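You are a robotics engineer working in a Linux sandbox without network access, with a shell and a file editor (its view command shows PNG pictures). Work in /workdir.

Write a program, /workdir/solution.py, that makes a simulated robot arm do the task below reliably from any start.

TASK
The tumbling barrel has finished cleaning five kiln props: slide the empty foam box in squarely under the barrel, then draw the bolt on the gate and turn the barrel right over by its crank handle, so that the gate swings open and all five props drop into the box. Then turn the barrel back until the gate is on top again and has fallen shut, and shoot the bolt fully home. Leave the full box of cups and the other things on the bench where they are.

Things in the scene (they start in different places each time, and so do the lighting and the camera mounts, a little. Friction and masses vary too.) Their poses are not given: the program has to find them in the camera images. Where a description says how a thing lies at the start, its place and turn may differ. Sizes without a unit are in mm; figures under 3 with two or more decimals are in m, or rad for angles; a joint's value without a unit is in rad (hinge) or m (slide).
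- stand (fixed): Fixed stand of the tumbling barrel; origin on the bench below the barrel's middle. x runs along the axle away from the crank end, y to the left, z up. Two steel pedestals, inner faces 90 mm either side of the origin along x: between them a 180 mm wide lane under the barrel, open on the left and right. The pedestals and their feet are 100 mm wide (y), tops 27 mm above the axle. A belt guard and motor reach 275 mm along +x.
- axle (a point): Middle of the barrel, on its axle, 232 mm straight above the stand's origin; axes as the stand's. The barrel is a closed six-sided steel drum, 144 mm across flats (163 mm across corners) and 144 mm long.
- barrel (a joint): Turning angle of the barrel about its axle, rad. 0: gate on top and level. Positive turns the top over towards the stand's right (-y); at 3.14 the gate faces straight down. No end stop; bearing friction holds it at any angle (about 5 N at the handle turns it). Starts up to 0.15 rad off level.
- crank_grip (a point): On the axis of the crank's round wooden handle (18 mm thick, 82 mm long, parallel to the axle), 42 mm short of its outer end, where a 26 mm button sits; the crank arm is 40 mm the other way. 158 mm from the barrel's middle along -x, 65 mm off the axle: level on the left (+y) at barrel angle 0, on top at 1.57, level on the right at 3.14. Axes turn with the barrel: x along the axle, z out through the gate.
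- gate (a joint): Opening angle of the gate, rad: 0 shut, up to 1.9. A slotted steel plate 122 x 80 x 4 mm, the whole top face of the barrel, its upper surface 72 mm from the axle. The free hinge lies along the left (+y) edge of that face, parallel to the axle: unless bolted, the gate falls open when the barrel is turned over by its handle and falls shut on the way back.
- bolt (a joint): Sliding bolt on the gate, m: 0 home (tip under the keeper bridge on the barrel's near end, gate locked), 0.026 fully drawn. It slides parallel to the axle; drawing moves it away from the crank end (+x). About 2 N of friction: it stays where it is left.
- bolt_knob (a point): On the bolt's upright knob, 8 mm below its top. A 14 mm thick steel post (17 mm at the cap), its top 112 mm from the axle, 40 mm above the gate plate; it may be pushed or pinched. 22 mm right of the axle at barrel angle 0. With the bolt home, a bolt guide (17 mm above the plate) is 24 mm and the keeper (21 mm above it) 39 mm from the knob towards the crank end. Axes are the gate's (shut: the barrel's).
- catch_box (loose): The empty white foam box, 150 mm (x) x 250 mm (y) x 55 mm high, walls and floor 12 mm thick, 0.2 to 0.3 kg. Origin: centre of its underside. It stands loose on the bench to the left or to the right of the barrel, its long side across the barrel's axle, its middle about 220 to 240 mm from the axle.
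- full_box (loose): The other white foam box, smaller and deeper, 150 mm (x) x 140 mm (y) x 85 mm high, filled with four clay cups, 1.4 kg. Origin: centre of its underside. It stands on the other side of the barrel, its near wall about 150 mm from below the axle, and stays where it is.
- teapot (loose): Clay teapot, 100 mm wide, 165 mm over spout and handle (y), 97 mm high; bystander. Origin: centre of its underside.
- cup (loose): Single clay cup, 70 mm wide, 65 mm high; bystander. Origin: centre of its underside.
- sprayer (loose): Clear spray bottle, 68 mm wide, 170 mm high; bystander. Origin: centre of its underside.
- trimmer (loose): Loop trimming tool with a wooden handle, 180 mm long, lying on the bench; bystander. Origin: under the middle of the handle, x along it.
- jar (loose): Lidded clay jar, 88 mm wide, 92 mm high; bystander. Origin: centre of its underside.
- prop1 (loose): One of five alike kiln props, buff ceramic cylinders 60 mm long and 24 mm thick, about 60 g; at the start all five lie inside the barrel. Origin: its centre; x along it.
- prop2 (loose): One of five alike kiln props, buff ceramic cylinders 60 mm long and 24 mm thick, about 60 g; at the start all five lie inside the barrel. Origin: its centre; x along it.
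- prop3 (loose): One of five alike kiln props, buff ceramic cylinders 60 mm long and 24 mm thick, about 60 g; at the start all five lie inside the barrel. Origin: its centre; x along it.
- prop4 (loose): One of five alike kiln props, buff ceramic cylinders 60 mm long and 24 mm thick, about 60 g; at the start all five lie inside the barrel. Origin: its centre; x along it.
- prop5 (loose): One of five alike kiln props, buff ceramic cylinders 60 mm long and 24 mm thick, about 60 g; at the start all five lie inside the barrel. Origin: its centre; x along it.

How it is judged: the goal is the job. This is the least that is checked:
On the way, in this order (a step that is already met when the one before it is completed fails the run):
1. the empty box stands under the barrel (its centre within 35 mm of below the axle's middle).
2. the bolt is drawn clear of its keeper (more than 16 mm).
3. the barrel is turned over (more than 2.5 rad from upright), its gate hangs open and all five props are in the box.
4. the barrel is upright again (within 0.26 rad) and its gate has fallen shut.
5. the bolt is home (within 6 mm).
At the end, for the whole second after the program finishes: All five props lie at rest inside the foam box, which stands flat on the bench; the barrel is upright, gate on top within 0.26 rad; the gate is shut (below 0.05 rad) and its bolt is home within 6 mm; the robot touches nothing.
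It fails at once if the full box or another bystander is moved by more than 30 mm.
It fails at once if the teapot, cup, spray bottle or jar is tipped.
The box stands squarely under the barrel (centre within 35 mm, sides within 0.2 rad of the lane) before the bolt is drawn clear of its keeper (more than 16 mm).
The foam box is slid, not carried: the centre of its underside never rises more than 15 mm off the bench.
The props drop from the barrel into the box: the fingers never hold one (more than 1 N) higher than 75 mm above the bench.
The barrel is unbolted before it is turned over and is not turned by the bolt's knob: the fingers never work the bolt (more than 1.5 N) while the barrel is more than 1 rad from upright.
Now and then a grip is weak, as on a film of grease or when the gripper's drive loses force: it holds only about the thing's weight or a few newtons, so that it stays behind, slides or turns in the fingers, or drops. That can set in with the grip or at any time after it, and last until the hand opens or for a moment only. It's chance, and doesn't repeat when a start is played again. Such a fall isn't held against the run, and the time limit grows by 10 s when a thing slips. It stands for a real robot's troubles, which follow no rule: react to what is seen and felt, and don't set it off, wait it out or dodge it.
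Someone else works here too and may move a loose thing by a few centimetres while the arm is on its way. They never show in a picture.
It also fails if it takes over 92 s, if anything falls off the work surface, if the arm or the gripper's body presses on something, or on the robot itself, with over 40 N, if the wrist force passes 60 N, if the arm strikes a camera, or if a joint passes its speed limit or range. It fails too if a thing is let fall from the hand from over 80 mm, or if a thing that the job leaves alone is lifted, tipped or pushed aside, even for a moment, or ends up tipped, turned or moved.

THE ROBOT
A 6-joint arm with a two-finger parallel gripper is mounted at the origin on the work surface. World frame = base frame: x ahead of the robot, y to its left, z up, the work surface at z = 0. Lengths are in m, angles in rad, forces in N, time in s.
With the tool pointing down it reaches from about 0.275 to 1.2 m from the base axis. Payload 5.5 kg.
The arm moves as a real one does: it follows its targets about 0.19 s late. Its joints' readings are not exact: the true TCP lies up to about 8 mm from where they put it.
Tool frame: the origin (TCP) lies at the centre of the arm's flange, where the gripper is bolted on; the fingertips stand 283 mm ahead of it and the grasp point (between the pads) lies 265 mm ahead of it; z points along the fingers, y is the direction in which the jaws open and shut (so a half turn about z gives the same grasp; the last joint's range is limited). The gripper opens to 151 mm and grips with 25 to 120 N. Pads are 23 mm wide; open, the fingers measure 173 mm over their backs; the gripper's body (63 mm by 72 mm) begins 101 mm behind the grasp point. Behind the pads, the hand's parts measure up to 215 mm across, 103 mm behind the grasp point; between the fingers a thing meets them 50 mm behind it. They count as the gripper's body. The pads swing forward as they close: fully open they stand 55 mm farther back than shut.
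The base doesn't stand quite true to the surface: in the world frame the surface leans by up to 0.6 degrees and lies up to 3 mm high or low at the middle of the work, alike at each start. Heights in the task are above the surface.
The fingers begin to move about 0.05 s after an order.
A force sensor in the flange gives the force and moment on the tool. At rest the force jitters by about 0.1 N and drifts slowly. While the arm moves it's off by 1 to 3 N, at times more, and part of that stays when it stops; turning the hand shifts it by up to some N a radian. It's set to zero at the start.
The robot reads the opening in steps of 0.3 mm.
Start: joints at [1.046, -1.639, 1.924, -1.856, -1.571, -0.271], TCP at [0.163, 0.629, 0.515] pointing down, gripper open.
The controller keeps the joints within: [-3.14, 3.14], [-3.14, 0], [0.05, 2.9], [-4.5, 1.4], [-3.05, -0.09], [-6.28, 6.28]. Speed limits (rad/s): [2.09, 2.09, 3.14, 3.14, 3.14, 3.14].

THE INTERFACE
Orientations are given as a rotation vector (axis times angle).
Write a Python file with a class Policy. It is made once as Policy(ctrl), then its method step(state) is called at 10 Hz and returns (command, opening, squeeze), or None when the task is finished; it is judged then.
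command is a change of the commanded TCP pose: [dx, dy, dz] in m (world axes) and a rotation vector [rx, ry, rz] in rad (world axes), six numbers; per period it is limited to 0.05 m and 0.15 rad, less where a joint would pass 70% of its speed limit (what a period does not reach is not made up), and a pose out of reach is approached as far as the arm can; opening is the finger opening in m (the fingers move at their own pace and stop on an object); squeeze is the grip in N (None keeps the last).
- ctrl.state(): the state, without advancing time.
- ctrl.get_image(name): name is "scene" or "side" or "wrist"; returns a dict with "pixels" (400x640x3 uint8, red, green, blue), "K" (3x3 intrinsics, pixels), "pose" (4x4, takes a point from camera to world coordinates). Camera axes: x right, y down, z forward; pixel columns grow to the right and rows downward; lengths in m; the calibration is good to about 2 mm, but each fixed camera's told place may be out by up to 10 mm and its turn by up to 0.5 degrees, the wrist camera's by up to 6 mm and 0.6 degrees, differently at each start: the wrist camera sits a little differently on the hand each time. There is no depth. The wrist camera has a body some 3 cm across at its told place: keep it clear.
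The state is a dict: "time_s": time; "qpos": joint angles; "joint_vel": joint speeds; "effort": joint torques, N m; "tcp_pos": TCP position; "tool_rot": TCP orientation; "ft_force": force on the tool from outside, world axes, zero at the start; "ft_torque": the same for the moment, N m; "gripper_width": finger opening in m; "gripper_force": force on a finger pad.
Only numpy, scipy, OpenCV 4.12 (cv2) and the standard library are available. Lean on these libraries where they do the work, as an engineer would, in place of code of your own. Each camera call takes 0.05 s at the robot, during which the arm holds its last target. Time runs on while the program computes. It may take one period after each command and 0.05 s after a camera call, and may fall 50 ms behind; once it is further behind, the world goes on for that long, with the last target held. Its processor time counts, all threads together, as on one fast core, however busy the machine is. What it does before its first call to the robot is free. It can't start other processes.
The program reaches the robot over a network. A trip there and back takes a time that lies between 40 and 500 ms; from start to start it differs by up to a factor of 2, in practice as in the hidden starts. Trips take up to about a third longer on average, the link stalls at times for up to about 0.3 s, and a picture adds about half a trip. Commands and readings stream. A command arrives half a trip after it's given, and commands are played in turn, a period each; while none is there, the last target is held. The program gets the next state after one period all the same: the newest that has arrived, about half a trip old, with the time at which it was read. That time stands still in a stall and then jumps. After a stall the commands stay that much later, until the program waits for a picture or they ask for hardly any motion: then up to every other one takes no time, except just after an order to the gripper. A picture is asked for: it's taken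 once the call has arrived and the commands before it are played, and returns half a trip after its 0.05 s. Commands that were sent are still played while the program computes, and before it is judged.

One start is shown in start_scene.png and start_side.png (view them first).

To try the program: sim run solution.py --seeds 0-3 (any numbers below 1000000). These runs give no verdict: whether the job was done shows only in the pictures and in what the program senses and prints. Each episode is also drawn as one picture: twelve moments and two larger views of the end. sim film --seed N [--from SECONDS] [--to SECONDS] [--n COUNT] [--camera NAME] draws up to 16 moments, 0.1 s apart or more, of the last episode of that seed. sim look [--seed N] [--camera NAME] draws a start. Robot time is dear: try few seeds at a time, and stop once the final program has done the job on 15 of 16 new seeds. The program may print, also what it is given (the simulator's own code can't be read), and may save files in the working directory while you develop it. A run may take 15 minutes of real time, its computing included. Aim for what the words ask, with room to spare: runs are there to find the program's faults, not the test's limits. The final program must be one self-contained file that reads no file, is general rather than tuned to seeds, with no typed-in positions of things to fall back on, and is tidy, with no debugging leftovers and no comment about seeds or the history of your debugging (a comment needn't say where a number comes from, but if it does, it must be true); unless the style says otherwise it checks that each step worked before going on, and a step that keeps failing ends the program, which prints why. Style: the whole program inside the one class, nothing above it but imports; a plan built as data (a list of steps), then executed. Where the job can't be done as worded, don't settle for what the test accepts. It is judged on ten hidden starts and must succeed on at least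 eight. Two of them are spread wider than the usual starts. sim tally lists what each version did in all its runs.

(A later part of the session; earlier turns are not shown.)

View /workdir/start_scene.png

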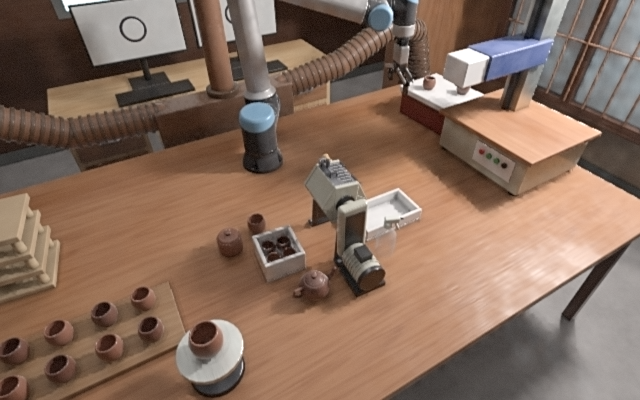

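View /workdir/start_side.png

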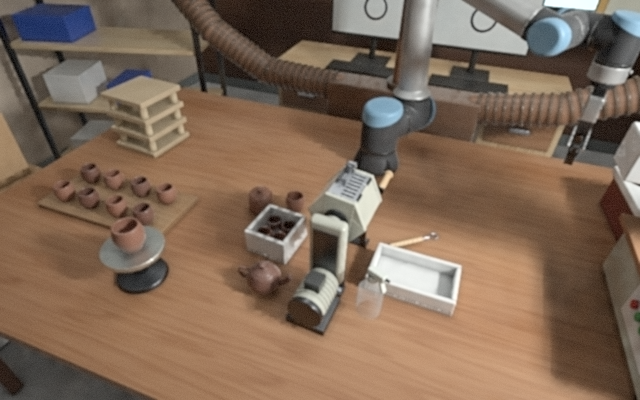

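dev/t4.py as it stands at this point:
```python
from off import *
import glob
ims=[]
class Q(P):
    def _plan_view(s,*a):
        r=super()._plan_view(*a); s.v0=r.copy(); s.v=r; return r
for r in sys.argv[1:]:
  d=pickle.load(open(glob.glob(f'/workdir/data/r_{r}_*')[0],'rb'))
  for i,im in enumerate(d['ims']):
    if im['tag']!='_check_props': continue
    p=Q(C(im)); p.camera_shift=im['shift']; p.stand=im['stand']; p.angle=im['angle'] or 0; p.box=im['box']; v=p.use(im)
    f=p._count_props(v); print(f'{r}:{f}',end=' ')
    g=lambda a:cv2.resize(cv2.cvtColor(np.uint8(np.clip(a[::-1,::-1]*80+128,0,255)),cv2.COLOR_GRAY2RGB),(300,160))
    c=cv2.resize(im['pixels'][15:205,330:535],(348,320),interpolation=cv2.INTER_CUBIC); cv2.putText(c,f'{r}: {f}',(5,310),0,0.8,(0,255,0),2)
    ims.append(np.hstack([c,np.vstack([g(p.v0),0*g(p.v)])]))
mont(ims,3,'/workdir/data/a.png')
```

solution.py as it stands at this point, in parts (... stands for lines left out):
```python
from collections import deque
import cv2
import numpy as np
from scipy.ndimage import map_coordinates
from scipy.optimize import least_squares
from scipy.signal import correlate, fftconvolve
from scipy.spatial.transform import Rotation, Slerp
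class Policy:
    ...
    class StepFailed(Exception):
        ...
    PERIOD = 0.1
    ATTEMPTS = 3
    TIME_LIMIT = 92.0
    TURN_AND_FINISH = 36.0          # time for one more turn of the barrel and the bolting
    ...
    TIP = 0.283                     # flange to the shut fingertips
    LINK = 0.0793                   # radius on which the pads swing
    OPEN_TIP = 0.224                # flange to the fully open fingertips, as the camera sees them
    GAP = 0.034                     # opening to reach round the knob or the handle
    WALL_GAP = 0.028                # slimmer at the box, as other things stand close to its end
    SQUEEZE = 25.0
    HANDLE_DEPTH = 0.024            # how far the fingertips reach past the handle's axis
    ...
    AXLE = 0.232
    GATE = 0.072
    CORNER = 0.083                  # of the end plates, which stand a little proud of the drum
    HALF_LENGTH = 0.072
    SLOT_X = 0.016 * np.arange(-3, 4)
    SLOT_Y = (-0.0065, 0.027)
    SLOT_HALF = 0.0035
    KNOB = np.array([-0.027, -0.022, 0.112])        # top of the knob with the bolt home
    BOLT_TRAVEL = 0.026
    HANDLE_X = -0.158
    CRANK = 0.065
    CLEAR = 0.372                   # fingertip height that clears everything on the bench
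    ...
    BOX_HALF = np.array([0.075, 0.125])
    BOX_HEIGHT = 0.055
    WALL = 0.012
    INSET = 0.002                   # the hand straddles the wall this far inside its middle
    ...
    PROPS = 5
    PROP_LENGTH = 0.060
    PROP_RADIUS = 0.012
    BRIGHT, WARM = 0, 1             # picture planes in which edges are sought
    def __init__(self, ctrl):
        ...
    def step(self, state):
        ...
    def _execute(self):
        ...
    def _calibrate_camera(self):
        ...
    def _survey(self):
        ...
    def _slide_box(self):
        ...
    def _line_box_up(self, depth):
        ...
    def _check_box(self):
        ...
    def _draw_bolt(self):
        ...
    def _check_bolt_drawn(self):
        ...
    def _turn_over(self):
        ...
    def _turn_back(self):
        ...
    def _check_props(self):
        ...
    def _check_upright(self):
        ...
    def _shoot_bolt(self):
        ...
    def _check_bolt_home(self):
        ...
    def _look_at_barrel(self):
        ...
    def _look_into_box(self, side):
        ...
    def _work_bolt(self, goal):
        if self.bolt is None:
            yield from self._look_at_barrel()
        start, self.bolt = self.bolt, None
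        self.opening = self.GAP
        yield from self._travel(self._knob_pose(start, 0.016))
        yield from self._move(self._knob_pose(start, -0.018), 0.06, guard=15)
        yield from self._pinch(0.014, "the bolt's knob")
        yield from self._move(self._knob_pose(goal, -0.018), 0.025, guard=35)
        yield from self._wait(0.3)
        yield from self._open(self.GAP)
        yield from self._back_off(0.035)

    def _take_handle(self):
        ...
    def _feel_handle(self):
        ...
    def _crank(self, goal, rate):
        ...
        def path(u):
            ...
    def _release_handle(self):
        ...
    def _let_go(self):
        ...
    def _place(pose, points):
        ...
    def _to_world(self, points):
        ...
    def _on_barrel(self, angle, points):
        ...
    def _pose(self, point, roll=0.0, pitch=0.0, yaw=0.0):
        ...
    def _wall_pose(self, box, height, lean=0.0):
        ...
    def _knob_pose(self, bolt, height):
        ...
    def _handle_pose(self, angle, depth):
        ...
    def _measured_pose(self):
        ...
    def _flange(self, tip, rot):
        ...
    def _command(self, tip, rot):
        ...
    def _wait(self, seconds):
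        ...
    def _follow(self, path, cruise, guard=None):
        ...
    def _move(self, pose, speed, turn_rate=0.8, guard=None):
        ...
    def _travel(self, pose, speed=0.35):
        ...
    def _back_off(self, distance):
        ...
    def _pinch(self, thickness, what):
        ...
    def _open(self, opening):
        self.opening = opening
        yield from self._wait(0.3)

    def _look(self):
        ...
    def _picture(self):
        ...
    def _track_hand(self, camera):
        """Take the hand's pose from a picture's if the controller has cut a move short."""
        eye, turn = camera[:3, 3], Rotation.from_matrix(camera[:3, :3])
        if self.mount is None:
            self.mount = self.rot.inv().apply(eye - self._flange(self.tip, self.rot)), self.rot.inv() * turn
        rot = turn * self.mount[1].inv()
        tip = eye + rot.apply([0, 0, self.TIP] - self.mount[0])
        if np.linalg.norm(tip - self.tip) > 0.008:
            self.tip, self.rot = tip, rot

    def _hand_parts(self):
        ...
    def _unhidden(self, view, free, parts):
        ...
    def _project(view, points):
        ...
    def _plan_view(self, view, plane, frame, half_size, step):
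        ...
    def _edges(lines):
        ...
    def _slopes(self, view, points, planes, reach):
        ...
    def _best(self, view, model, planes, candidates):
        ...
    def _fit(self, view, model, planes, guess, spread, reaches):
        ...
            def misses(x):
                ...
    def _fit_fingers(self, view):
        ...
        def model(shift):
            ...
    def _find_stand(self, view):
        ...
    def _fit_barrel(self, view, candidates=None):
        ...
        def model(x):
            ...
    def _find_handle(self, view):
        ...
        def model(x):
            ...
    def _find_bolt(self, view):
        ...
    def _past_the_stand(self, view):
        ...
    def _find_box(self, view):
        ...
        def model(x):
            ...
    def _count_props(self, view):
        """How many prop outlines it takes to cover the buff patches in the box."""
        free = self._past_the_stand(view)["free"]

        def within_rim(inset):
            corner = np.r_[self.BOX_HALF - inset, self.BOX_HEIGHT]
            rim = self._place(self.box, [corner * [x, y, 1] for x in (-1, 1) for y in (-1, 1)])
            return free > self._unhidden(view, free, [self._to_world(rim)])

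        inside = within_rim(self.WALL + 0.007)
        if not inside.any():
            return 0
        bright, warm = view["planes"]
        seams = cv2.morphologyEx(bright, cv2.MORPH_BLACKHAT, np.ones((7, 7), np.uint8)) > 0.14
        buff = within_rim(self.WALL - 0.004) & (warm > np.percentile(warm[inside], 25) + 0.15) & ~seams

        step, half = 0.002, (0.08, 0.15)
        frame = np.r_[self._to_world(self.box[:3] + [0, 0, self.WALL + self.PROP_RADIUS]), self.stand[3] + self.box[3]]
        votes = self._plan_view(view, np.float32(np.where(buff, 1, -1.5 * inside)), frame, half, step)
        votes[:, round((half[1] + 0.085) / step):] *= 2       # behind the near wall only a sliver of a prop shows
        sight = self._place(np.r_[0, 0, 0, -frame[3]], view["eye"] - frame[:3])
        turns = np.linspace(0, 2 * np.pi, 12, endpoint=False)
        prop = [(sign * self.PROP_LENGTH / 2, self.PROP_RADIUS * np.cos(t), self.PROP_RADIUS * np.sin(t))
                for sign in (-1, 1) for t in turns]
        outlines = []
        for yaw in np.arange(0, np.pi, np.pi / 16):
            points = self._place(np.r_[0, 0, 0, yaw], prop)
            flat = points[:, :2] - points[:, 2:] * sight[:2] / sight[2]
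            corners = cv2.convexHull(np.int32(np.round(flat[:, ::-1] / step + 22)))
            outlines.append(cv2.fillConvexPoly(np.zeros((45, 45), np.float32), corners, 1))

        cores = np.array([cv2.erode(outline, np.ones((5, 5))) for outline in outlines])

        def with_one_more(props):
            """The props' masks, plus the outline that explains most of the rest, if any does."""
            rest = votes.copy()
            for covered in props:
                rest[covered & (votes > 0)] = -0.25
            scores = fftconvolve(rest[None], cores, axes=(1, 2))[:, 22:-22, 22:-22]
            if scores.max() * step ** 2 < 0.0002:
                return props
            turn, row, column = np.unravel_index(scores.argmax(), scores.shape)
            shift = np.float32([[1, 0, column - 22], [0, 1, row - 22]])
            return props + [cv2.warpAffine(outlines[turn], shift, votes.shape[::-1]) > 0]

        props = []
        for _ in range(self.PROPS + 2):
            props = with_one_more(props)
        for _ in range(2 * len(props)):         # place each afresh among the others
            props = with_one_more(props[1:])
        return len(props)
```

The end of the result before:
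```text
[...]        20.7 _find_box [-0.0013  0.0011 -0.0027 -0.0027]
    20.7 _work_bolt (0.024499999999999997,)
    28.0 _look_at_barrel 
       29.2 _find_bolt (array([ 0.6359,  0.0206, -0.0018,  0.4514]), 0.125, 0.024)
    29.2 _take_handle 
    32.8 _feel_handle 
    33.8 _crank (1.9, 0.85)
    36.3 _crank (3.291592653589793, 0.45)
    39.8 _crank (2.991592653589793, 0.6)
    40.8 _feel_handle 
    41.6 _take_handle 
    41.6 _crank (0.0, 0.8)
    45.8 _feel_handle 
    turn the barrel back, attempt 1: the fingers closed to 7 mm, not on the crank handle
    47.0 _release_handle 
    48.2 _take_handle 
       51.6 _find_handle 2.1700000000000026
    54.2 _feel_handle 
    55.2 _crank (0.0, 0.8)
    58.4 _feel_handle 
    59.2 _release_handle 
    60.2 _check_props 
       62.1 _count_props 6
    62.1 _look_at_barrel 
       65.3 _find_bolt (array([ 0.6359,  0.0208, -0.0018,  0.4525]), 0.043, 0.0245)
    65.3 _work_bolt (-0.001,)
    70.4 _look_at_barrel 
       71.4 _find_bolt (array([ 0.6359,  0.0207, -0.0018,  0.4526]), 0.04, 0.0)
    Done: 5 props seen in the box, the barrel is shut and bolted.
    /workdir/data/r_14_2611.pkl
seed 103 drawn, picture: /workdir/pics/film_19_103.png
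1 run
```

```bash
cd /workdir; export PYTHONDONTWRITEBYTECODE=1; python3 - <<'E'
s=open('solution.py').read()
s=s.replace("self.tip) > 0.008:","self.tip) > 0.010:").replace('''        yield from self._wait(0.3)
        return self._picture()''','''        yield from self._wait(0.4)
        return self._picture()''')
open('solution.py','w').write(s)
E
cat > dev/inject.py <<'E'

_Logged=Policy
class Policy(_Logged):
    n=0; prev=1; k=0
    def step(s,st):
        r=_Logged.step(s,st)
        if r is None: return r
        c,w,f=r
        if w==0 and s.prev>0: s.n+=1; s.k=0
        s.prev=w; s.k+=1
        if w==0 and s.k>7 and s.n in (1,3): w=0.028
        return c,w,f
E
(cat solution.py; echo "VERBOSE=0"; cat dev/tail.py dev/inject.py) > dev/injected.py; sim run dev/injected.py --seeds 100; cd dev; python3 t4.py 14 15
```

View /workdir/data/a.png

View /workdir/pics/film_19_103.png

```text
seed 100: ran (74.38 s, 2.13 s of it while the program computed)
  peaks (forces smoothed over 0.04 s; joint_speed as a share of its limit): {'wrist_N': 20.08, 'joint_speed': 0.36}
  printed:
       3.8 _find_box [ 0.0115  0.2307 -0.0015  0.0817]
       5.6 _find_bolt (array([ 0.67  , -0.0307, -0.0025, -0.0036]), 0.018, 0.0005)
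       9.2 _find_box [ 0.0085  0.2295 -0.0013  0.0837]
       13.2 _find_box [ 0.0075  0.2009 -0.001   0.0623]
    slide the box under the barrel, attempt 1: the box slipped and is not in line with the lane
       15.5 _find_box [ 0.008   0.2006 -0.0013  0.0624]
       19.2 _find_box [-0.0006  0.1931 -0.0007  0.0002]
       26.3 _find_box [-0.0008  0.0001 -0.002  -0.0031]
       29.6 _find_bolt (array([ 0.67  , -0.0305, -0.0027, -0.0022]), 0.019, 0.0005)
       35.8 _find_bolt (array([ 0.67  , -0.0305, -0.0028, -0.0017]), 0.013, 0.002)
    draw the bolt, attempt 1: the bolt is drawn by only 2 mm
       36.7 _find_bolt (array([ 0.67  , -0.0306, -0.0026, -0.0014]), 0.013, 0.0015)
       42.8 _find_bolt (array([ 0.6699, -0.0308, -0.0024, -0.0017]), 0.007, 0.0245)
       63.4 _count_props 5
       66.7 _find_bolt (array([ 0.67  , -0.0306, -0.0025, -0.0021]), 0.012, 0.0245)
       72.8 _find_bolt (array([ 0.67  , -0.0306, -0.0025, -0.0015]), 0.008, 0.0005)
    Done: 5 props seen in the box, the barrel is shut and bolted.
    /workdir/data/r_15_3166.pkl
seed 100 drawn, picture: /workdir/pics/film_20_100.png
1 run
14:6 15:5
```

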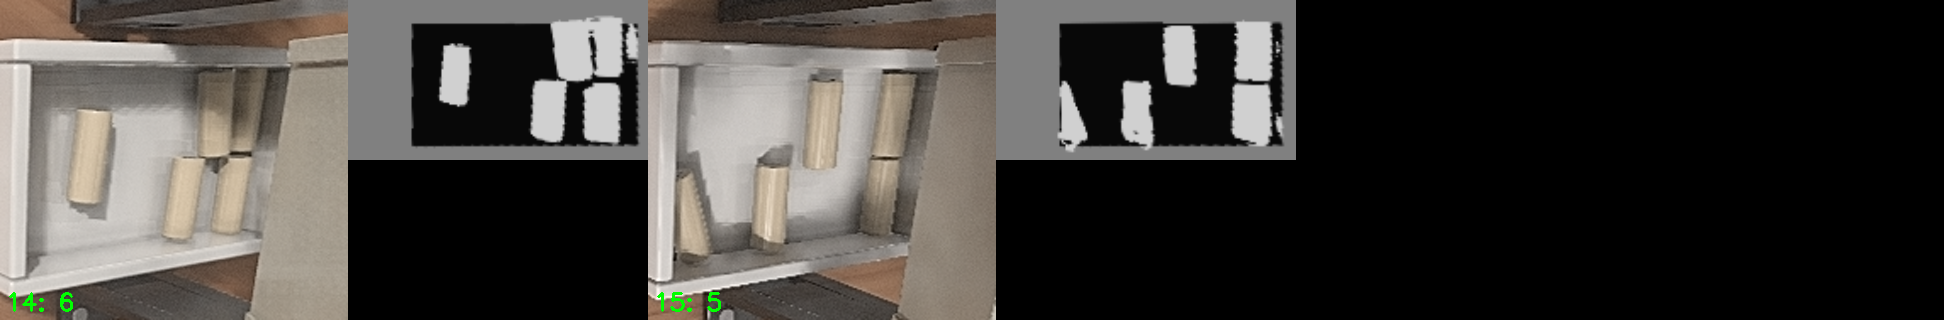

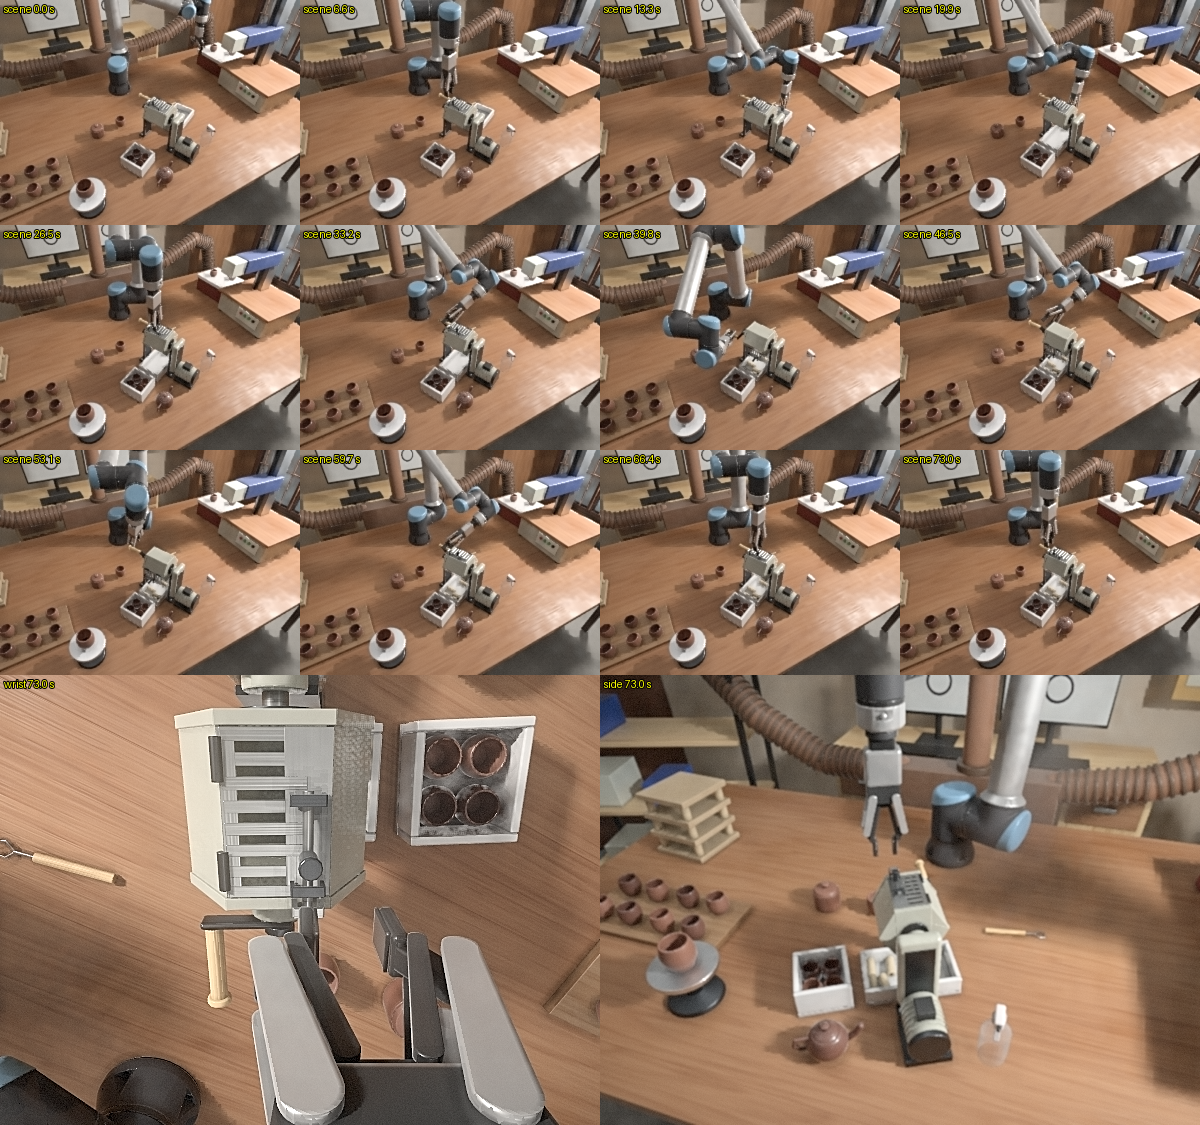

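```bash
cd /workdir; export PYTHONDONTWRITEBYTECODE=1; python3 - <<'E'
s=open('solution.py').read()
a="        votes[:, round((half[1] + 0.085) / step):] *= 2       # behind the near wall only a sliver of a prop shows\n"
assert a in s
s=s.replace(a,'''        y = np.linspace(-half[1], half[1], votes.shape[1])
        votes[:, y > 0.085] *= 2        # behind the near wall only a sliver of a prop shows
        votes[:, y < -0.12] = 0         # the far wall takes on the props' colour
''')
open('solution.py','w').write(s)
E
cd dev; python3 t4.py 0 2 3 4 5 6 7 8 9 10 11 12 13 14 15; cat ../solution.py; awk 'length>120{print FILENAME": "FNR}' ../solution.py
```

```text
0:4 2:5 3:5 4:5 5:5 6:5 7:5 8:5 8:3 8:5 8:3 9:5 10:5 11:5 12:5 12:5 13:6 13:6 14:5 15:5 from collections import deque

import cv2
import numpy as np
from scipy.ndimage import map_coordinates
from scipy.optimize import least_squares
from scipy.signal import correlate, fftconvolve
from scipy.spatial.transform import Rotation, Slerp


class Policy:
    """Empties the tumbling barrel into the foam box, then shuts and bolts it.

    The plan is a list of steps, each an action and a check. Both are generators that yield one
    command per period. Things are found by fitting edge models to wrist camera pictures.
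    Unless a name says otherwise, points are in the stand's frame, in metres.
    """

    class StepFailed(Exception):
        """An action or a check did not work; the message says why."""

    PERIOD = 0.1
    ATTEMPTS = 3
    TIME_LIMIT = 92.0
    TURN_AND_FINISH = 36.0          # time for one more turn of the barrel and the bolting

    # Hand.
    TIP = 0.283                     # flange to the shut fingertips
    LINK = 0.0793                   # radius on which the pads swing
    OPEN_TIP = 0.224                # flange to the fully open fingertips, as the camera sees them
    GAP = 0.034                     # opening to reach round the knob or the handle
    WALL_GAP = 0.028                # slimmer at the box, as other things stand close to its end
    SQUEEZE = 25.0
    HANDLE_DEPTH = 0.024            # how far the fingertips reach past the handle's axis

    # Stand and barrel. Barrel coordinates start on the axle, with z out through the gate.
    AXLE = 0.232
    GATE = 0.072
    CORNER = 0.083                  # of the end plates, which stand a little proud of the drum
    HALF_LENGTH = 0.072
    SLOT_X = 0.016 * np.arange(-3, 4)
    SLOT_Y = (-0.0065, 0.027)
    SLOT_HALF = 0.0035
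    KNOB = np.array([-0.027, -0.022, 0.112])        # top of the knob with the bolt home
    BOLT_TRAVEL = 0.026
    HANDLE_X = -0.158
    CRANK = 0.065
    CLEAR = 0.372                   # fingertip height that clears everything on the bench

    # Foam box.
    BOX_HALF = np.array([0.075, 0.125])
    BOX_HEIGHT = 0.055
    WALL = 0.012
    INSET = 0.002                   # the hand straddles the wall this far inside its middle

    # Props.
    PROPS = 5
    PROP_LENGTH = 0.060
    PROP_RADIUS = 0.012

    BRIGHT, WARM = 0, 1             # picture planes in which edges are sought

    def __init__(self, ctrl):
        cv2.setNumThreads(1)
        self.ctrl = ctrl
        self.state = ctrl.state()
        self.tip, self.rot = self._measured_pose()      # commanded pose, world frame
        self.opening = self.state["gripper_width"]
        self.forces = deque(maxlen=11)                  # the last second's readings
        self.mount = None                               # wrist camera's told place and turn, tool frame
        self.camera_shift = np.zeros(3)                 # true minus told place, tool frame
        self.stand = None                               # x, y, z, yaw in the world
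        self.box = None                                 # x, y, z, yaw in the stand's frame
        self.side = 1.0                                 # +1: the box comes in from the left
        self.angle = 0.0                                # barrel; None once the handle is lost
        self.bolt = None                                # None until seen since last touched
        self.on_handle = False
        self.props_seen = 0
        # name, action, check, step to go back to if it fails (None: try this one again)
        self.plan = [
            ("calibrate the wrist camera", self._calibrate_camera, None, None),
            ("find the barrel and the box", self._survey, self._look_at_barrel, None),
            ("slide the box under the barrel", self._slide_box, self._check_box, None),
            ("draw the bolt", self._draw_bolt, self._check_bolt_drawn, None),
            ("turn the barrel over", self._turn_over, self._feel_handle, None),
            ("turn the barrel back", self._turn_back, self._feel_handle, None),
            ("get all props out", self._release_handle, self._check_props, "turn the barrel over"),
            ("get the gate shut on top", None, self._check_upright, "turn the barrel back"),
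            ("shoot the bolt", self._shoot_bolt, self._check_bolt_home, None),
        ]
        self.commands = self._execute()

    def step(self, state):
        self.state = state
        self.forces.append(state["ft_force"])
        command = next(self.commands, None)
        return None if command is None else (command, self.opening, self.SQUEEZE)

    def _execute(self):
        names = [step[0] for step in self.plan]
        failures = dict.fromkeys(names, 0)
        index = 0
        while index < len(self.plan):
            name, action, check, go_back_to = self.plan[index]
            try:
                for part in filter(None, (action, check)):
                    yield from part()
                index += 1
            except self.StepFailed as why:
                failures[name] += 1
                print(f"{name}, attempt {failures[name]}: {why}")
                yield from self._let_go()
                if failures[name] == self.ATTEMPTS:
                    print(f"Stopped: could not {name}: {why}.")
                    return
                index = names.index(go_back_to or name)
        print(f"Done: {self.props_seen} props seen in the box, the barrel is shut and bolted.")

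    # ---------------------------------------------------------------- steps

    def _calibrate_camera(self):
        yield from self._wait(0.1)
        self.camera_shift = self._fit_fingers(self._picture())

    def _survey(self):
        """Look down on the bench from high up, moving on until barrel and box are seen."""
        down = Rotation.from_rotvec([np.pi, 0, 0])
        for reach in (0.68, 0.56, 0.82):
            yield from self._move((np.array([reach, -0.02, 0.56]), down), 0.42)
            view = yield from self._look()
            try:
                self._find_stand(view)
                self._find_box(view)
            except self.StepFailed as why:
                print(f"survey: {why}")
                continue
            self.side = np.sign(self.box[1])
            return
        raise self.StepFailed("the barrel and the box were not both seen")

    def _slide_box(self):
        """Pinch the outer end wall, line the box up with the lane and slide it in.

        Upright, the hand would touch the barrel, so for the last bit it opens, leans out and
        pushes with the outer finger.
        """
        handover, lean, depth = 0.035, 0.25, -0.021
        self.opening = self.WALL_GAP
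        for _ in range(4):
            # Hover with the camera over the inside of the box, where the rim is its outline.
            expected, room = self.box, self.side * self.box[1] - handover
            inward = self._place(expected, [-0.035, -self.side * np.clip(room, 0, 0.032), 0])
            roll = 0.0 if room > 0 else lean
            yield from self._travel(self._wall_pose(np.r_[inward, expected[3]], 0.025, roll))
            self._find_box((yield from self._look()))
            if np.abs((self.box - expected) * [1, 1, 0, self.BOX_HALF[1]]).max() < 0.012:
                break
        else:
            raise self.StepFailed("the box does not stay where it was seen")
        yield from self._move(self._wall_pose(self.box, 0.014, roll), 0.15)
        yield from self._move(self._wall_pose(self.box, depth, roll), 0.06, guard=15)

        if room > 0:
            yield from self._pinch(self.WALL, "the box wall")
            depth += 0.001          # the pads press down a little as they shut
            yield from self._line_box_up(depth)
            self.box[1] = self.side * handover
            yield from self._move(self._wall_pose(self.box, depth), 0.1, guard=20)
            yield from self._open(self.WALL_GAP)
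            yield from self._move(self._wall_pose(self.box, depth, lean), 0.2)

        slack = self.WALL_GAP / 2 * np.cos(lean) - self.WALL / 2 - self.INSET
        self.box[1] = -self.side * slack
        yield from self._move(self._wall_pose(self.box, depth, lean), 0.06, guard=20)
        self.box[1] = 0.0
        yield from self._move(self._wall_pose(self.box, depth, lean), 0.1)
        yield from self._back_off(0.05)

    def _line_box_up(self, depth):
        """Bring the held box square with the lane, at its mouth unless it is already inside."""
        mouth = 0.195
        distance = self.side * self.box[1]
        goal = np.array([0, self.side * (mouth if distance > mouth - 0.025 else distance), self.box[2], 0])
        yield from self._move(self._wall_pose(goal, depth), 0.07, 0.3, guard=20)
        self._find_box((yield from self._look()))
        nose = self.box[0] + self.side * self.BOX_HALF[1] * self.box[3]
        if abs(nose) > 0.008 or abs(self.box[3]) > 0.05:
            raise self.StepFailed("the box slipped and is not in line with the lane")
        self.box = goal

    def _check_box(self):
        self._find_box((yield from self._look_into_box(self.side)))
        if np.hypot(*self.box[:2]) > 0.018 or abs(self.box[3]) > 0.12:
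            raise self.StepFailed("the box is not squarely under the barrel")

    def _draw_bolt(self):
        yield from self._work_bolt(self.BOLT_TRAVEL - 0.0015)

    def _check_bolt_drawn(self):
        yield from self._look_at_barrel()
        if self.bolt < 0.020:
            raise self.StepFailed(f"the bolt is drawn by only {self.bolt * 1000:.0f} mm")

    def _turn_over(self):
        """Turn slowly where the props pour out, and rock the barrel to free the last ones."""
        yield from self._take_handle()
        if self.angle < 1.9:
            yield from self._crank(1.9, 0.85)
        yield from self._crank(np.pi + 0.15, 0.45)
        yield from self._crank(np.pi - 0.15, 0.6)

    def _turn_back(self):
        yield from self._take_handle()
        yield from self._crank(0.0, 0.8)

    def _check_props(self):
        """Count the props in the box.

        They can hide one another, so a short count stands, with a warning, if another turn has
        added nothing or there is no time for one.
        """
        count = self._count_props((yield from self._look_into_box(1.0)))
        before, self.props_seen = self.props_seen, min(count, self.PROPS)
        if count < self.PROPS:
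            time_to_repeat = self.state["time_s"] < self.TIME_LIMIT - self.TURN_AND_FINISH
            if count == 0 or (count > before and time_to_repeat):
                raise self.StepFailed(f"only {count} props are seen in the box")
            print(f"Warning: only {count} props can be told apart in the box.")

    def _check_upright(self):
        try:
            yield from self._look_at_barrel()
        except self.StepFailed:
            self.angle = None
            raise
        if abs(self.angle) > 0.18:
            raise self.StepFailed(f"the barrel is {self.angle:.2f} rad from upright")

    def _shoot_bolt(self):
        yield from self._work_bolt(-0.001)

    def _check_bolt_home(self):
        yield from self._look_at_barrel()
        if self.bolt > 0.0035:
            raise self.StepFailed(f"the bolt is {self.bolt * 1000:.0f} mm short of home")

    # ---------------------------------------------------------------- skills

    def _look_at_barrel(self):
        self.opening = self.GAP
        yield from self._travel(self._pose([-0.052, -0.047, self.CLEAR]))
        view = yield from self._look()
        self._fit_barrel(view)
        self._find_bolt(view)

    def _look_into_box(self, side):
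        """Look in under the barrel from one side, from where the whole floor is in sight."""
        eye = np.array([0.05, side * 0.32, 0.365])
        _, rot = self._pose(eye, roll=-side * 0.5)
        yield from self._move((self._to_world(eye) + rot.apply([0, 0, self.TIP] - self.mount[0]), rot), 0.35)
        return (yield from self._look())

    def _work_bolt(self, goal):
        if self.bolt is None:
            yield from self._look_at_barrel()
        start, self.bolt = self.bolt, None
        self.opening = self.GAP
        yield from self._travel(self._knob_pose(start, 0.016))
        yield from self._move(self._knob_pose(start, -0.018), 0.06, guard=15)
        yield from self._pinch(0.014, "the bolt's knob")
        yield from self._move(self._knob_pose(goal, -0.018), 0.025, guard=35)
        yield from self._wait(0.3)
        yield from self._open(self.GAP)
        yield from self._back_off(0.035)

    def _take_handle(self):
        if self.on_handle:
            return
        if self.angle is None:
            self.opening = 0.151
            yield from self._travel(self._pose([-0.09, -0.025, self.CLEAR]))
            yield from self._wait(0.5)
            self._find_handle((yield from self._look()))
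        self.opening, self.bolt = self.GAP, None
        yield from self._travel(self._handle_pose(self.angle, -0.04))
        self.on_handle = True
        yield from self._move(self._handle_pose(self.angle, self.HANDLE_DEPTH), 0.09, guard=15)
        yield from self._feel_handle()

    def _feel_handle(self):
        """Close on the handle to prove it is there, then leave it just room to spin."""
        yield from self._pinch(0.018, "the crank handle")
        yield from self._open(0.022)

    def _crank(self, goal, rate):
        """Lead the handle round to an angle.

        The handle rolls along the pad that pushes it and would wedge, so the hand draws back as
        it climbs and goes in again on the way down, where the pad's drag helps.
        """
        start = self.angle

        def path(u):
            angle = start + u * (goal - start)
            return self._handle_pose(angle, self.HANDLE_DEPTH - 0.009 * max(np.sin(angle), 0))

        yield from self._follow(path, abs(goal - start) / rate, guard=35)
        self.angle = goal

    def _release_handle(self):
        self.on_handle = False
        yield from self._open(self.GAP)
        yield from self._back_off(0.055)

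    def _let_go(self):
        """After a failure: open, draw clear, and forget what may have changed."""
        self.bolt = None
        if self.on_handle:
            self.angle = None
            yield from self._release_handle()
        elif self.stand is not None and self.tip[2] < self.stand[2] + self.CLEAR - 0.005:
            yield from self._open(max(self.opening, self.WALL_GAP))
            yield from self._back_off(0.045)

    # ---------------------------------------------------------------- poses

    @staticmethod
    def _place(pose, points):
        """Points given in a frame with the pose (x, y, z, yaw), in its parent frame."""
        c, s = np.cos(pose[3]), np.sin(pose[3])
        return np.asarray(points) @ np.array([[c, s, 0], [-s, c, 0], [0, 0, 1]]) + pose[:3]

    def _to_world(self, points):
        return self._place(self.stand, points)

    def _on_barrel(self, angle, points):
< truncated lines 337-528 >
..., (values[:, 2:] - values[:, :-2]) * seen[:, None]

    def _best(self, view, model, planes, candidates):
        """The candidate parameters whose edges lie on the strongest rises."""
        points = np.concatenate([model(x) for x in candidates], axis=1)
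        slopes = self._slopes(view, points, np.tile(planes, len(candidates)), 0)[2]
        scores = np.tanh(slopes / 0.3).reshape(len(candidates), -1).mean(axis=1)
        return np.array(candidates[scores.argmax()], float), scores.max()

    def _fit(self, view, model, planes, guess, spread, reaches):
        """Pull a model's edges onto the picture's. Returns parameters and the samples that agree."""
        guess, spread = np.array(guess, float), np.array(spread)
        x = guess
        for reach in reaches:
            pixels, normals, slopes = self._slopes(view, model(x), planes, reach + 1)
            peak = slopes[:, 1:-1].argmax(axis=1) + 1
            before, top, after = (slopes[np.arange(len(peak)), peak + k] for k in (-1, 0, 1))
            found = (top > 0.06) & (top >= before) & (top >= after)
            offset = peak - reach - 1 + 0.5 * (after - before) / np.maximum(2 * top - before - after, 1e-6)
            targets = pixels + offset[:, None] * normals

            def misses(x):
                return ((self._project(view, model(x)[0]) - targets) * normals).sum(axis=1)

            x = x + least_squares(lambda change: np.r_[misses(x + change)[found], (x + change - guess) / spread],
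                                  np.zeros(len(x)), x_scale=spread, loss="cauchy", f_scale=max(0.7, reach / 4),
                                  max_nfev=8).x
        return x, found & (np.abs(misses(x)) < 1.5)

    # ---------------------------------------------------------------- finding things

    def _fit_fingers(self, view):
        """How far the camera sits from its told place, from the outline of the open fingertips."""
        lines = []
        for sign in (-1, 1):
            pad, back, x, z = sign * self.opening / 2, sign * (self.opening / 2 + 0.0095), 0.012, self.OPEN_TIP
            lines += [((-x, pad, z), (x, pad, z), (0, -sign, 0), self.BRIGHT, 12),
                      ((-x, pad, z), (-x, pad, z - 0.009), (0, -sign, 0), self.BRIGHT, 6),
                      ((x, pad, z), (x, back - sign * 0.002, z), (0, 0, 1), self.BRIGHT, 8),
                      ((x, back, z - 0.005), (x, back, z - 0.025), (0, sign, 0), self.BRIGHT, 8)]
        points, planes = self._edges(lines)
        view = dict(view, free=np.ones_like(view["free"]))
        flange, axes = self._flange(self.tip, self.rot), self.rot.as_matrix()

        def model(shift):
            return flange + (points - shift) @ axes.T

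        across = np.arange(-0.0084, 0.0085, 0.0012)
        guess, _ = self._best(view, model, planes,
                              [(x, y, z) for x in across for y in across for z in across[1::2]])
        shift, agree = self._fit(view, model, planes, guess, [0.005] * 3, (2, 2))
        if agree.mean() < 0.4:
            raise self.StepFailed("the fingertips were not recognised")
        return shift

    def _find_stand(self, view):
        """Match the gate's pattern of slots and hinges in a plan view at the gate's height."""
        step, half = 0.002, 0.36
        centre = np.array([self.tip[0] - 0.05, 0, self.AXLE + self.GATE, 0])
        bright = view["planes"][self.BRIGHT]
        contrast = np.tanh((bright - cv2.GaussianBlur(bright, (0, 0), 6)) / 0.25) * view["free"]
        plan = self._plan_view(view, contrast, centre, (half, half), step)
        x, y = np.mgrid[-34:35, -22:23] * step
        slots = (np.abs(x[..., None] - self.SLOT_X).min(axis=2) < self.SLOT_HALF) \
            & (y > self.SLOT_Y[0]) & (y < self.SLOT_Y[1])
        hinges = (np.abs(np.abs(x) - 0.040) < 0.015) & (y > 0.036)
        pattern = cv2.GaussianBlur(np.float32(~(slots | hinges)), (0, 0), 0.8)[:, 16:]
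        pattern -= pattern.mean()
        pattern /= np.abs(pattern).sum()
        middle = (len(plan) - 1) / 2
        best = (0.0, None)
        for yaw in np.arange(-1.12, 1.13, 0.08):
            turn = cv2.getRotationMatrix2D((middle, middle), -np.degrees(yaw), 1)
            scores = cv2.matchTemplate(cv2.warpAffine(plan, turn, plan.shape), pattern, cv2.TM_CCORR)
            _, score, _, (column, row) = cv2.minMaxLoc(scores)
            if score > best[0]:
                offset = [(row + 34 - middle) * step, (column + 6 - middle) * step, 0]
                best = (score, np.r_[self._place(np.r_[centre[:2], 0, yaw], offset), yaw])
        if best[0] < 0.25:
            raise self.StepFailed("the gate was not seen")
        # The gate shifts sideways with the barrel's angle: try angles with the gate held in place.
        gate = best[1]
        self._fit_barrel(view, [np.r_[self._place(gate, [0, self.GATE * np.sin(angle), 0]), gate[3] + yaw, angle]
                                for angle in np.arange(-0.24, 0.25, 0.03) for yaw in (-0.04, -0.02, 0, 0.02, 0.04)])

    def _fit_barrel(self, view, candidates=None):
        """Refine the stand's pose and the barrel's angle on the slots and the drum's outline."""
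        top, (right, left), end = self.GATE, self.SLOT_Y, self.HALF_LENGTH
        lines = []
        for x in self.SLOT_X:
            lines += [((x + sign * self.SLOT_HALF, right + 0.002, top), (x + sign * self.SLOT_HALF, left - 0.002, top),
                       (sign, 0, 0), self.BRIGHT, 4) for sign in (-1, 1)]
            lines += [((x - 0.002, y, top), (x + 0.002, y, top), (0, sign, 0), self.BRIGHT, 2)
                      for y, sign in ((right, -1), (left, 1))]
        on_gate = sum(line[-1] for line in lines)
        for sign in (-1, 1):
            side, corner = sign * (self.CORNER - 0.0018), sign * self.CORNER
            lines += [((-0.058, side, 0), (0.058, side, 0), (0, sign, 0), self.WARM, 24),
                      ((sign * end, -0.01, top), (sign * end, 0.038, top), (-sign, 0, 0), self.BRIGHT, 8),
                      ((end, 0.7 * corner, 0.6 * top), (end, corner, 0), (1, 0, 0), self.WARM, 6),
                      ((-end, 0.5 * corner, top), (-end, corner, 0), (-1, 0, 0), self.WARM, 12)]
        points, planes = self._edges(lines)

        def model(x):
            return self._place(x, self._on_barrel(x[4], points))

        if candidates is None:
            shifts = np.arange(-0.006, 0.0061, 0.002)
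            candidates = [np.r_[self._to_world([dx, dy, 0]), self.stand[3], self.angle + turn]
                          for dx in shifts for dy in shifts for turn in np.arange(-0.2, 0.21, 0.04)]
        guess, _ = self._best(view, model, planes, candidates)
        x, agree = self._fit(view, model, planes, guess, [0.01, 0.01, 0.01, 0.05, 0.1], (4, 3, 2, 2))
        if agree[:on_gate].mean() < 0.55:
            raise self.StepFailed("the gate is not seen shut on top of the barrel")
        self.stand, self.angle = x[:4], x[4]

    def _find_handle(self, view):
        """The barrel's angle, whatever it is, from the pale handle and the dark crank arm."""
        points, planes = self._edges(
            [((-0.190, sign * 0.009, 0), (-0.126, sign * 0.009, 0), (0, -sign, 0), self.BRIGHT, 10) for sign in (-1, 1)]
            + [((-0.1195, -0.005, 0.008), (-0.1195, 0.005, 0.008), (-1, 0, 0), self.BRIGHT, 10)])

        def model(x):
            return self._to_world(points + self._on_barrel(x[0], [0, self.CRANK, 0]))

        found, score = self._best(view, model, planes, np.arange(-0.5, 3.6, 0.01)[:, None])
        if score < 0.25:
            raise self.StepFailed("the crank handle was not seen")
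        self.angle = found[0]

    def _find_bolt(self, view):
        """Find the knob's round cap along the bolt's travel.

        The steel shows light or dark with the lighting, so only the direction of edges is used.
        """
        step, half = 0.0005, (0.030, 0.016)
        middle = self.BOLT_TRAVEL / 2
        frame = np.r_[self._to_world(self._on_barrel(self.angle, self.KNOB + [middle, 0, 0])), self.stand[3]]
        plan = self._plan_view(view, view["planes"][self.BRIGHT], frame, half, step)
        along, across = np.gradient(plan)
        direction = (along + 1j * across) ** 2 / (along ** 2 + across ** 2 + 0.02 ** 2)
        x, y = np.mgrid[-24:25, -24:25] * step
        ring = np.exp(-0.5 * ((np.hypot(x, y) - 0.008) / 0.0006) ** 2)
        scores = correlate(direction, ring * np.exp(2j * np.arctan2(y, x)) / ring.sum(), mode="valid").real
        if scores.max() < 0.25:
            raise self.StepFailed("the bolt's knob was not seen")
        row = scores.max(axis=1).argmax()
        self.bolt = middle + (row + 24) * step - half[0]

    def _past_the_stand(self, view):
        """The view with the pixels of the drum and the pedestals marked as hidden."""
        radius = self.CORNER + 0.002
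        drum = [self._on_barrel(self.angle + k * np.pi / 3, [x, radius, 0]) for x in (-0.075, 0.075) for k in range(6)]
        pedestals = [[(sign * x, y, z) for x in (0.09, 0.15) for y in (-0.05, 0.05) for z in (0, 0.27)]
                     for sign in (-1, 1)]
        return dict(view, free=self._unhidden(view, view["free"], [self._to_world(p) for p in [drum] + pedestals]))

    def _find_box(self, view):
        """Match a white rectangle in a plan view of the lane, then fit the box's outline."""
        view = self._past_the_stand(view)
        bright, warm = view["planes"]
        white = (warm < 0.5 * np.percentile(warm[view["free"] > 0], 75)) & (bright > np.median(bright) - 0.5)
        votes = (2 * np.float32(white) - 1) * view["free"]

        step, half = 0.005, (0.28, 0.56)
        plan = self._plan_view(view, votes, self.stand + [0, 0, 0.045, 0], half, step)
        grid = np.stack([*np.mgrid[-34:35, -34:35] * step, np.zeros((69, 69))], axis=-1)
        best = (0.0, None)
        for yaw in np.arange(-0.6, 0.61, 0.05):
            outside = (np.abs(self._place(np.array([0, 0, 0, -yaw]), grid)[..., :2]) - self.BOX_HALF).max(axis=2)
            pattern = np.float32(np.where(outside < 0, 1, np.where(outside < 0.02, -0.5, 0)))
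            scores = cv2.matchTemplate(plan, pattern, cv2.TM_CCORR) / (outside < 0).sum()
            _, score, _, (column, row) = cv2.minMaxLoc(scores)
            if score > best[0]:
                best = (score, [(row + 34) * step - half[0], (column + 34) * step - half[1], 0, yaw])
        if best[0] < 0.3:
            raise self.StepFailed("the empty box was not seen")

        # Against the bench a wall shows its foot if it faces the camera, otherwise its rim.
        rough, lines = np.array(best[1]), []
        for out in np.array([(1, 0, 0), (-1, 0, 0), (0, 1, 0), (0, -1, 0)]):
            foot = np.r_[self.BOX_HALF, 0] * out
            rim = foot + [0, 0, self.BOX_HEIGHT]
            along = 0.95 * np.r_[self.BOX_HALF, 0] * (1 - np.abs(out))
            wall, beyond = self._to_world(self._place(rough, [foot, foot + out]))
            outline = foot if (view["eye"] - wall) @ (beyond - wall) > 0 else rim
            lines += [(outline - along, outline + along, out, self.WARM, 30),
                      (rim - along, rim + along, -out, self.BRIGHT, 15)]
        points, planes = self._edges(lines)

        def model(x):
            return self._to_world(self._place(x, points))

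        box = rough
        for _ in range(2):
            box, _ = self._best(view, model, planes, [box + [x, 0, 0, yaw] for x in np.arange(-8, 9) * 0.0015
                                                      for yaw in np.arange(-8, 9) * 0.015])
            box, _ = self._best(view, model, planes, [np.r_[self._place(box, [0, y, 0]), box[3]]
                                                      for y in np.arange(-35, 36) * 0.001])
        box, agree = self._fit(view, model, planes, box, [0.01, 0.01, 0.002, 0.05], (4, 3, 2))
        long_walls, end_walls = agree.reshape(2, -1).sum(axis=1)
        if min(long_walls, end_walls) < 9:
            raise self.StepFailed("the outline of the box was not made out")
        self.box = box

    def _count_props(self, view):
        """How many prop outlines it takes to cover the buff patches in the box."""
        free = self._past_the_stand(view)["free"]

        def within_rim(inset):
            corner = np.r_[self.BOX_HALF - inset, self.BOX_HEIGHT]
            rim = self._place(self.box, [corner * [x, y, 1] for x in (-1, 1) for y in (-1, 1)])
            return free > self._unhidden(view, free, [self._to_world(rim)])

        inside = within_rim(self.WALL + 0.007)
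        if not inside.any():
            return 0
        bright, warm = view["planes"]
        seams = cv2.morphologyEx(bright, cv2.MORPH_BLACKHAT, np.ones((7, 7), np.uint8)) > 0.14
        buff = within_rim(self.WALL - 0.004) & (warm > np.percentile(warm[inside], 25) + 0.15) & ~seams

        step, half = 0.002, (0.08, 0.15)
        frame = np.r_[self._to_world(self.box[:3] + [0, 0, self.WALL + self.PROP_RADIUS]), self.stand[3] + self.box[3]]
        votes = self._plan_view(view, np.float32(np.where(buff, 1, -1.5 * inside)), frame, half, step)
        y = np.linspace(-half[1], half[1], votes.shape[1])
        votes[:, y > 0.085] *= 2        # behind the near wall only a sliver of a prop shows
        votes[:, y < -0.12] = 0         # the far wall takes on the props' colour
        sight = self._place(np.r_[0, 0, 0, -frame[3]], view["eye"] - frame[:3])
        turns = np.linspace(0, 2 * np.pi, 12, endpoint=False)
        prop = [(sign * self.PROP_LENGTH / 2, self.PROP_RADIUS * np.cos(t), self.PROP_RADIUS * np.sin(t))
                for sign in (-1, 1) for t in turns]
        outlines = []
        for yaw in np.arange(0, np.pi, np.pi / 16):
            points = self._place(np.r_[0, 0, 0, yaw], prop)
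            flat = points[:, :2] - points[:, 2:] * sight[:2] / sight[2]
            corners = cv2.convexHull(np.int32(np.round(flat[:, ::-1] / step + 22)))
            outlines.append(cv2.fillConvexPoly(np.zeros((45, 45), np.float32), corners, 1))

        cores = np.array([cv2.erode(outline, np.ones((5, 5))) for outline in outlines])

        def with_one_more(props):
            """The props' masks, plus the outline that explains most of the rest, if any does."""
            rest = votes.copy()
            for covered in props:
                rest[covered & (votes > 0)] = -0.25
            scores = fftconvolve(rest[None], cores, axes=(1, 2))[:, 22:-22, 22:-22]
            if scores.max() * step ** 2 < 0.0002:
                return props
            turn, row, column = np.unravel_index(scores.argmax(), scores.shape)
            shift = np.float32([[1, 0, column - 22], [0, 1, row - 22]])
            return props + [cv2.warpAffine(outlines[turn], shift, votes.shape[::-1]) > 0]

        props = []
        for _ in range(self.PROPS + 2):
            props = with_one_more(props)
        for _ in range(2 * len(props)):         # place each afresh among the others
            props = with_one_more(props[1:])
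        return len(props)
```

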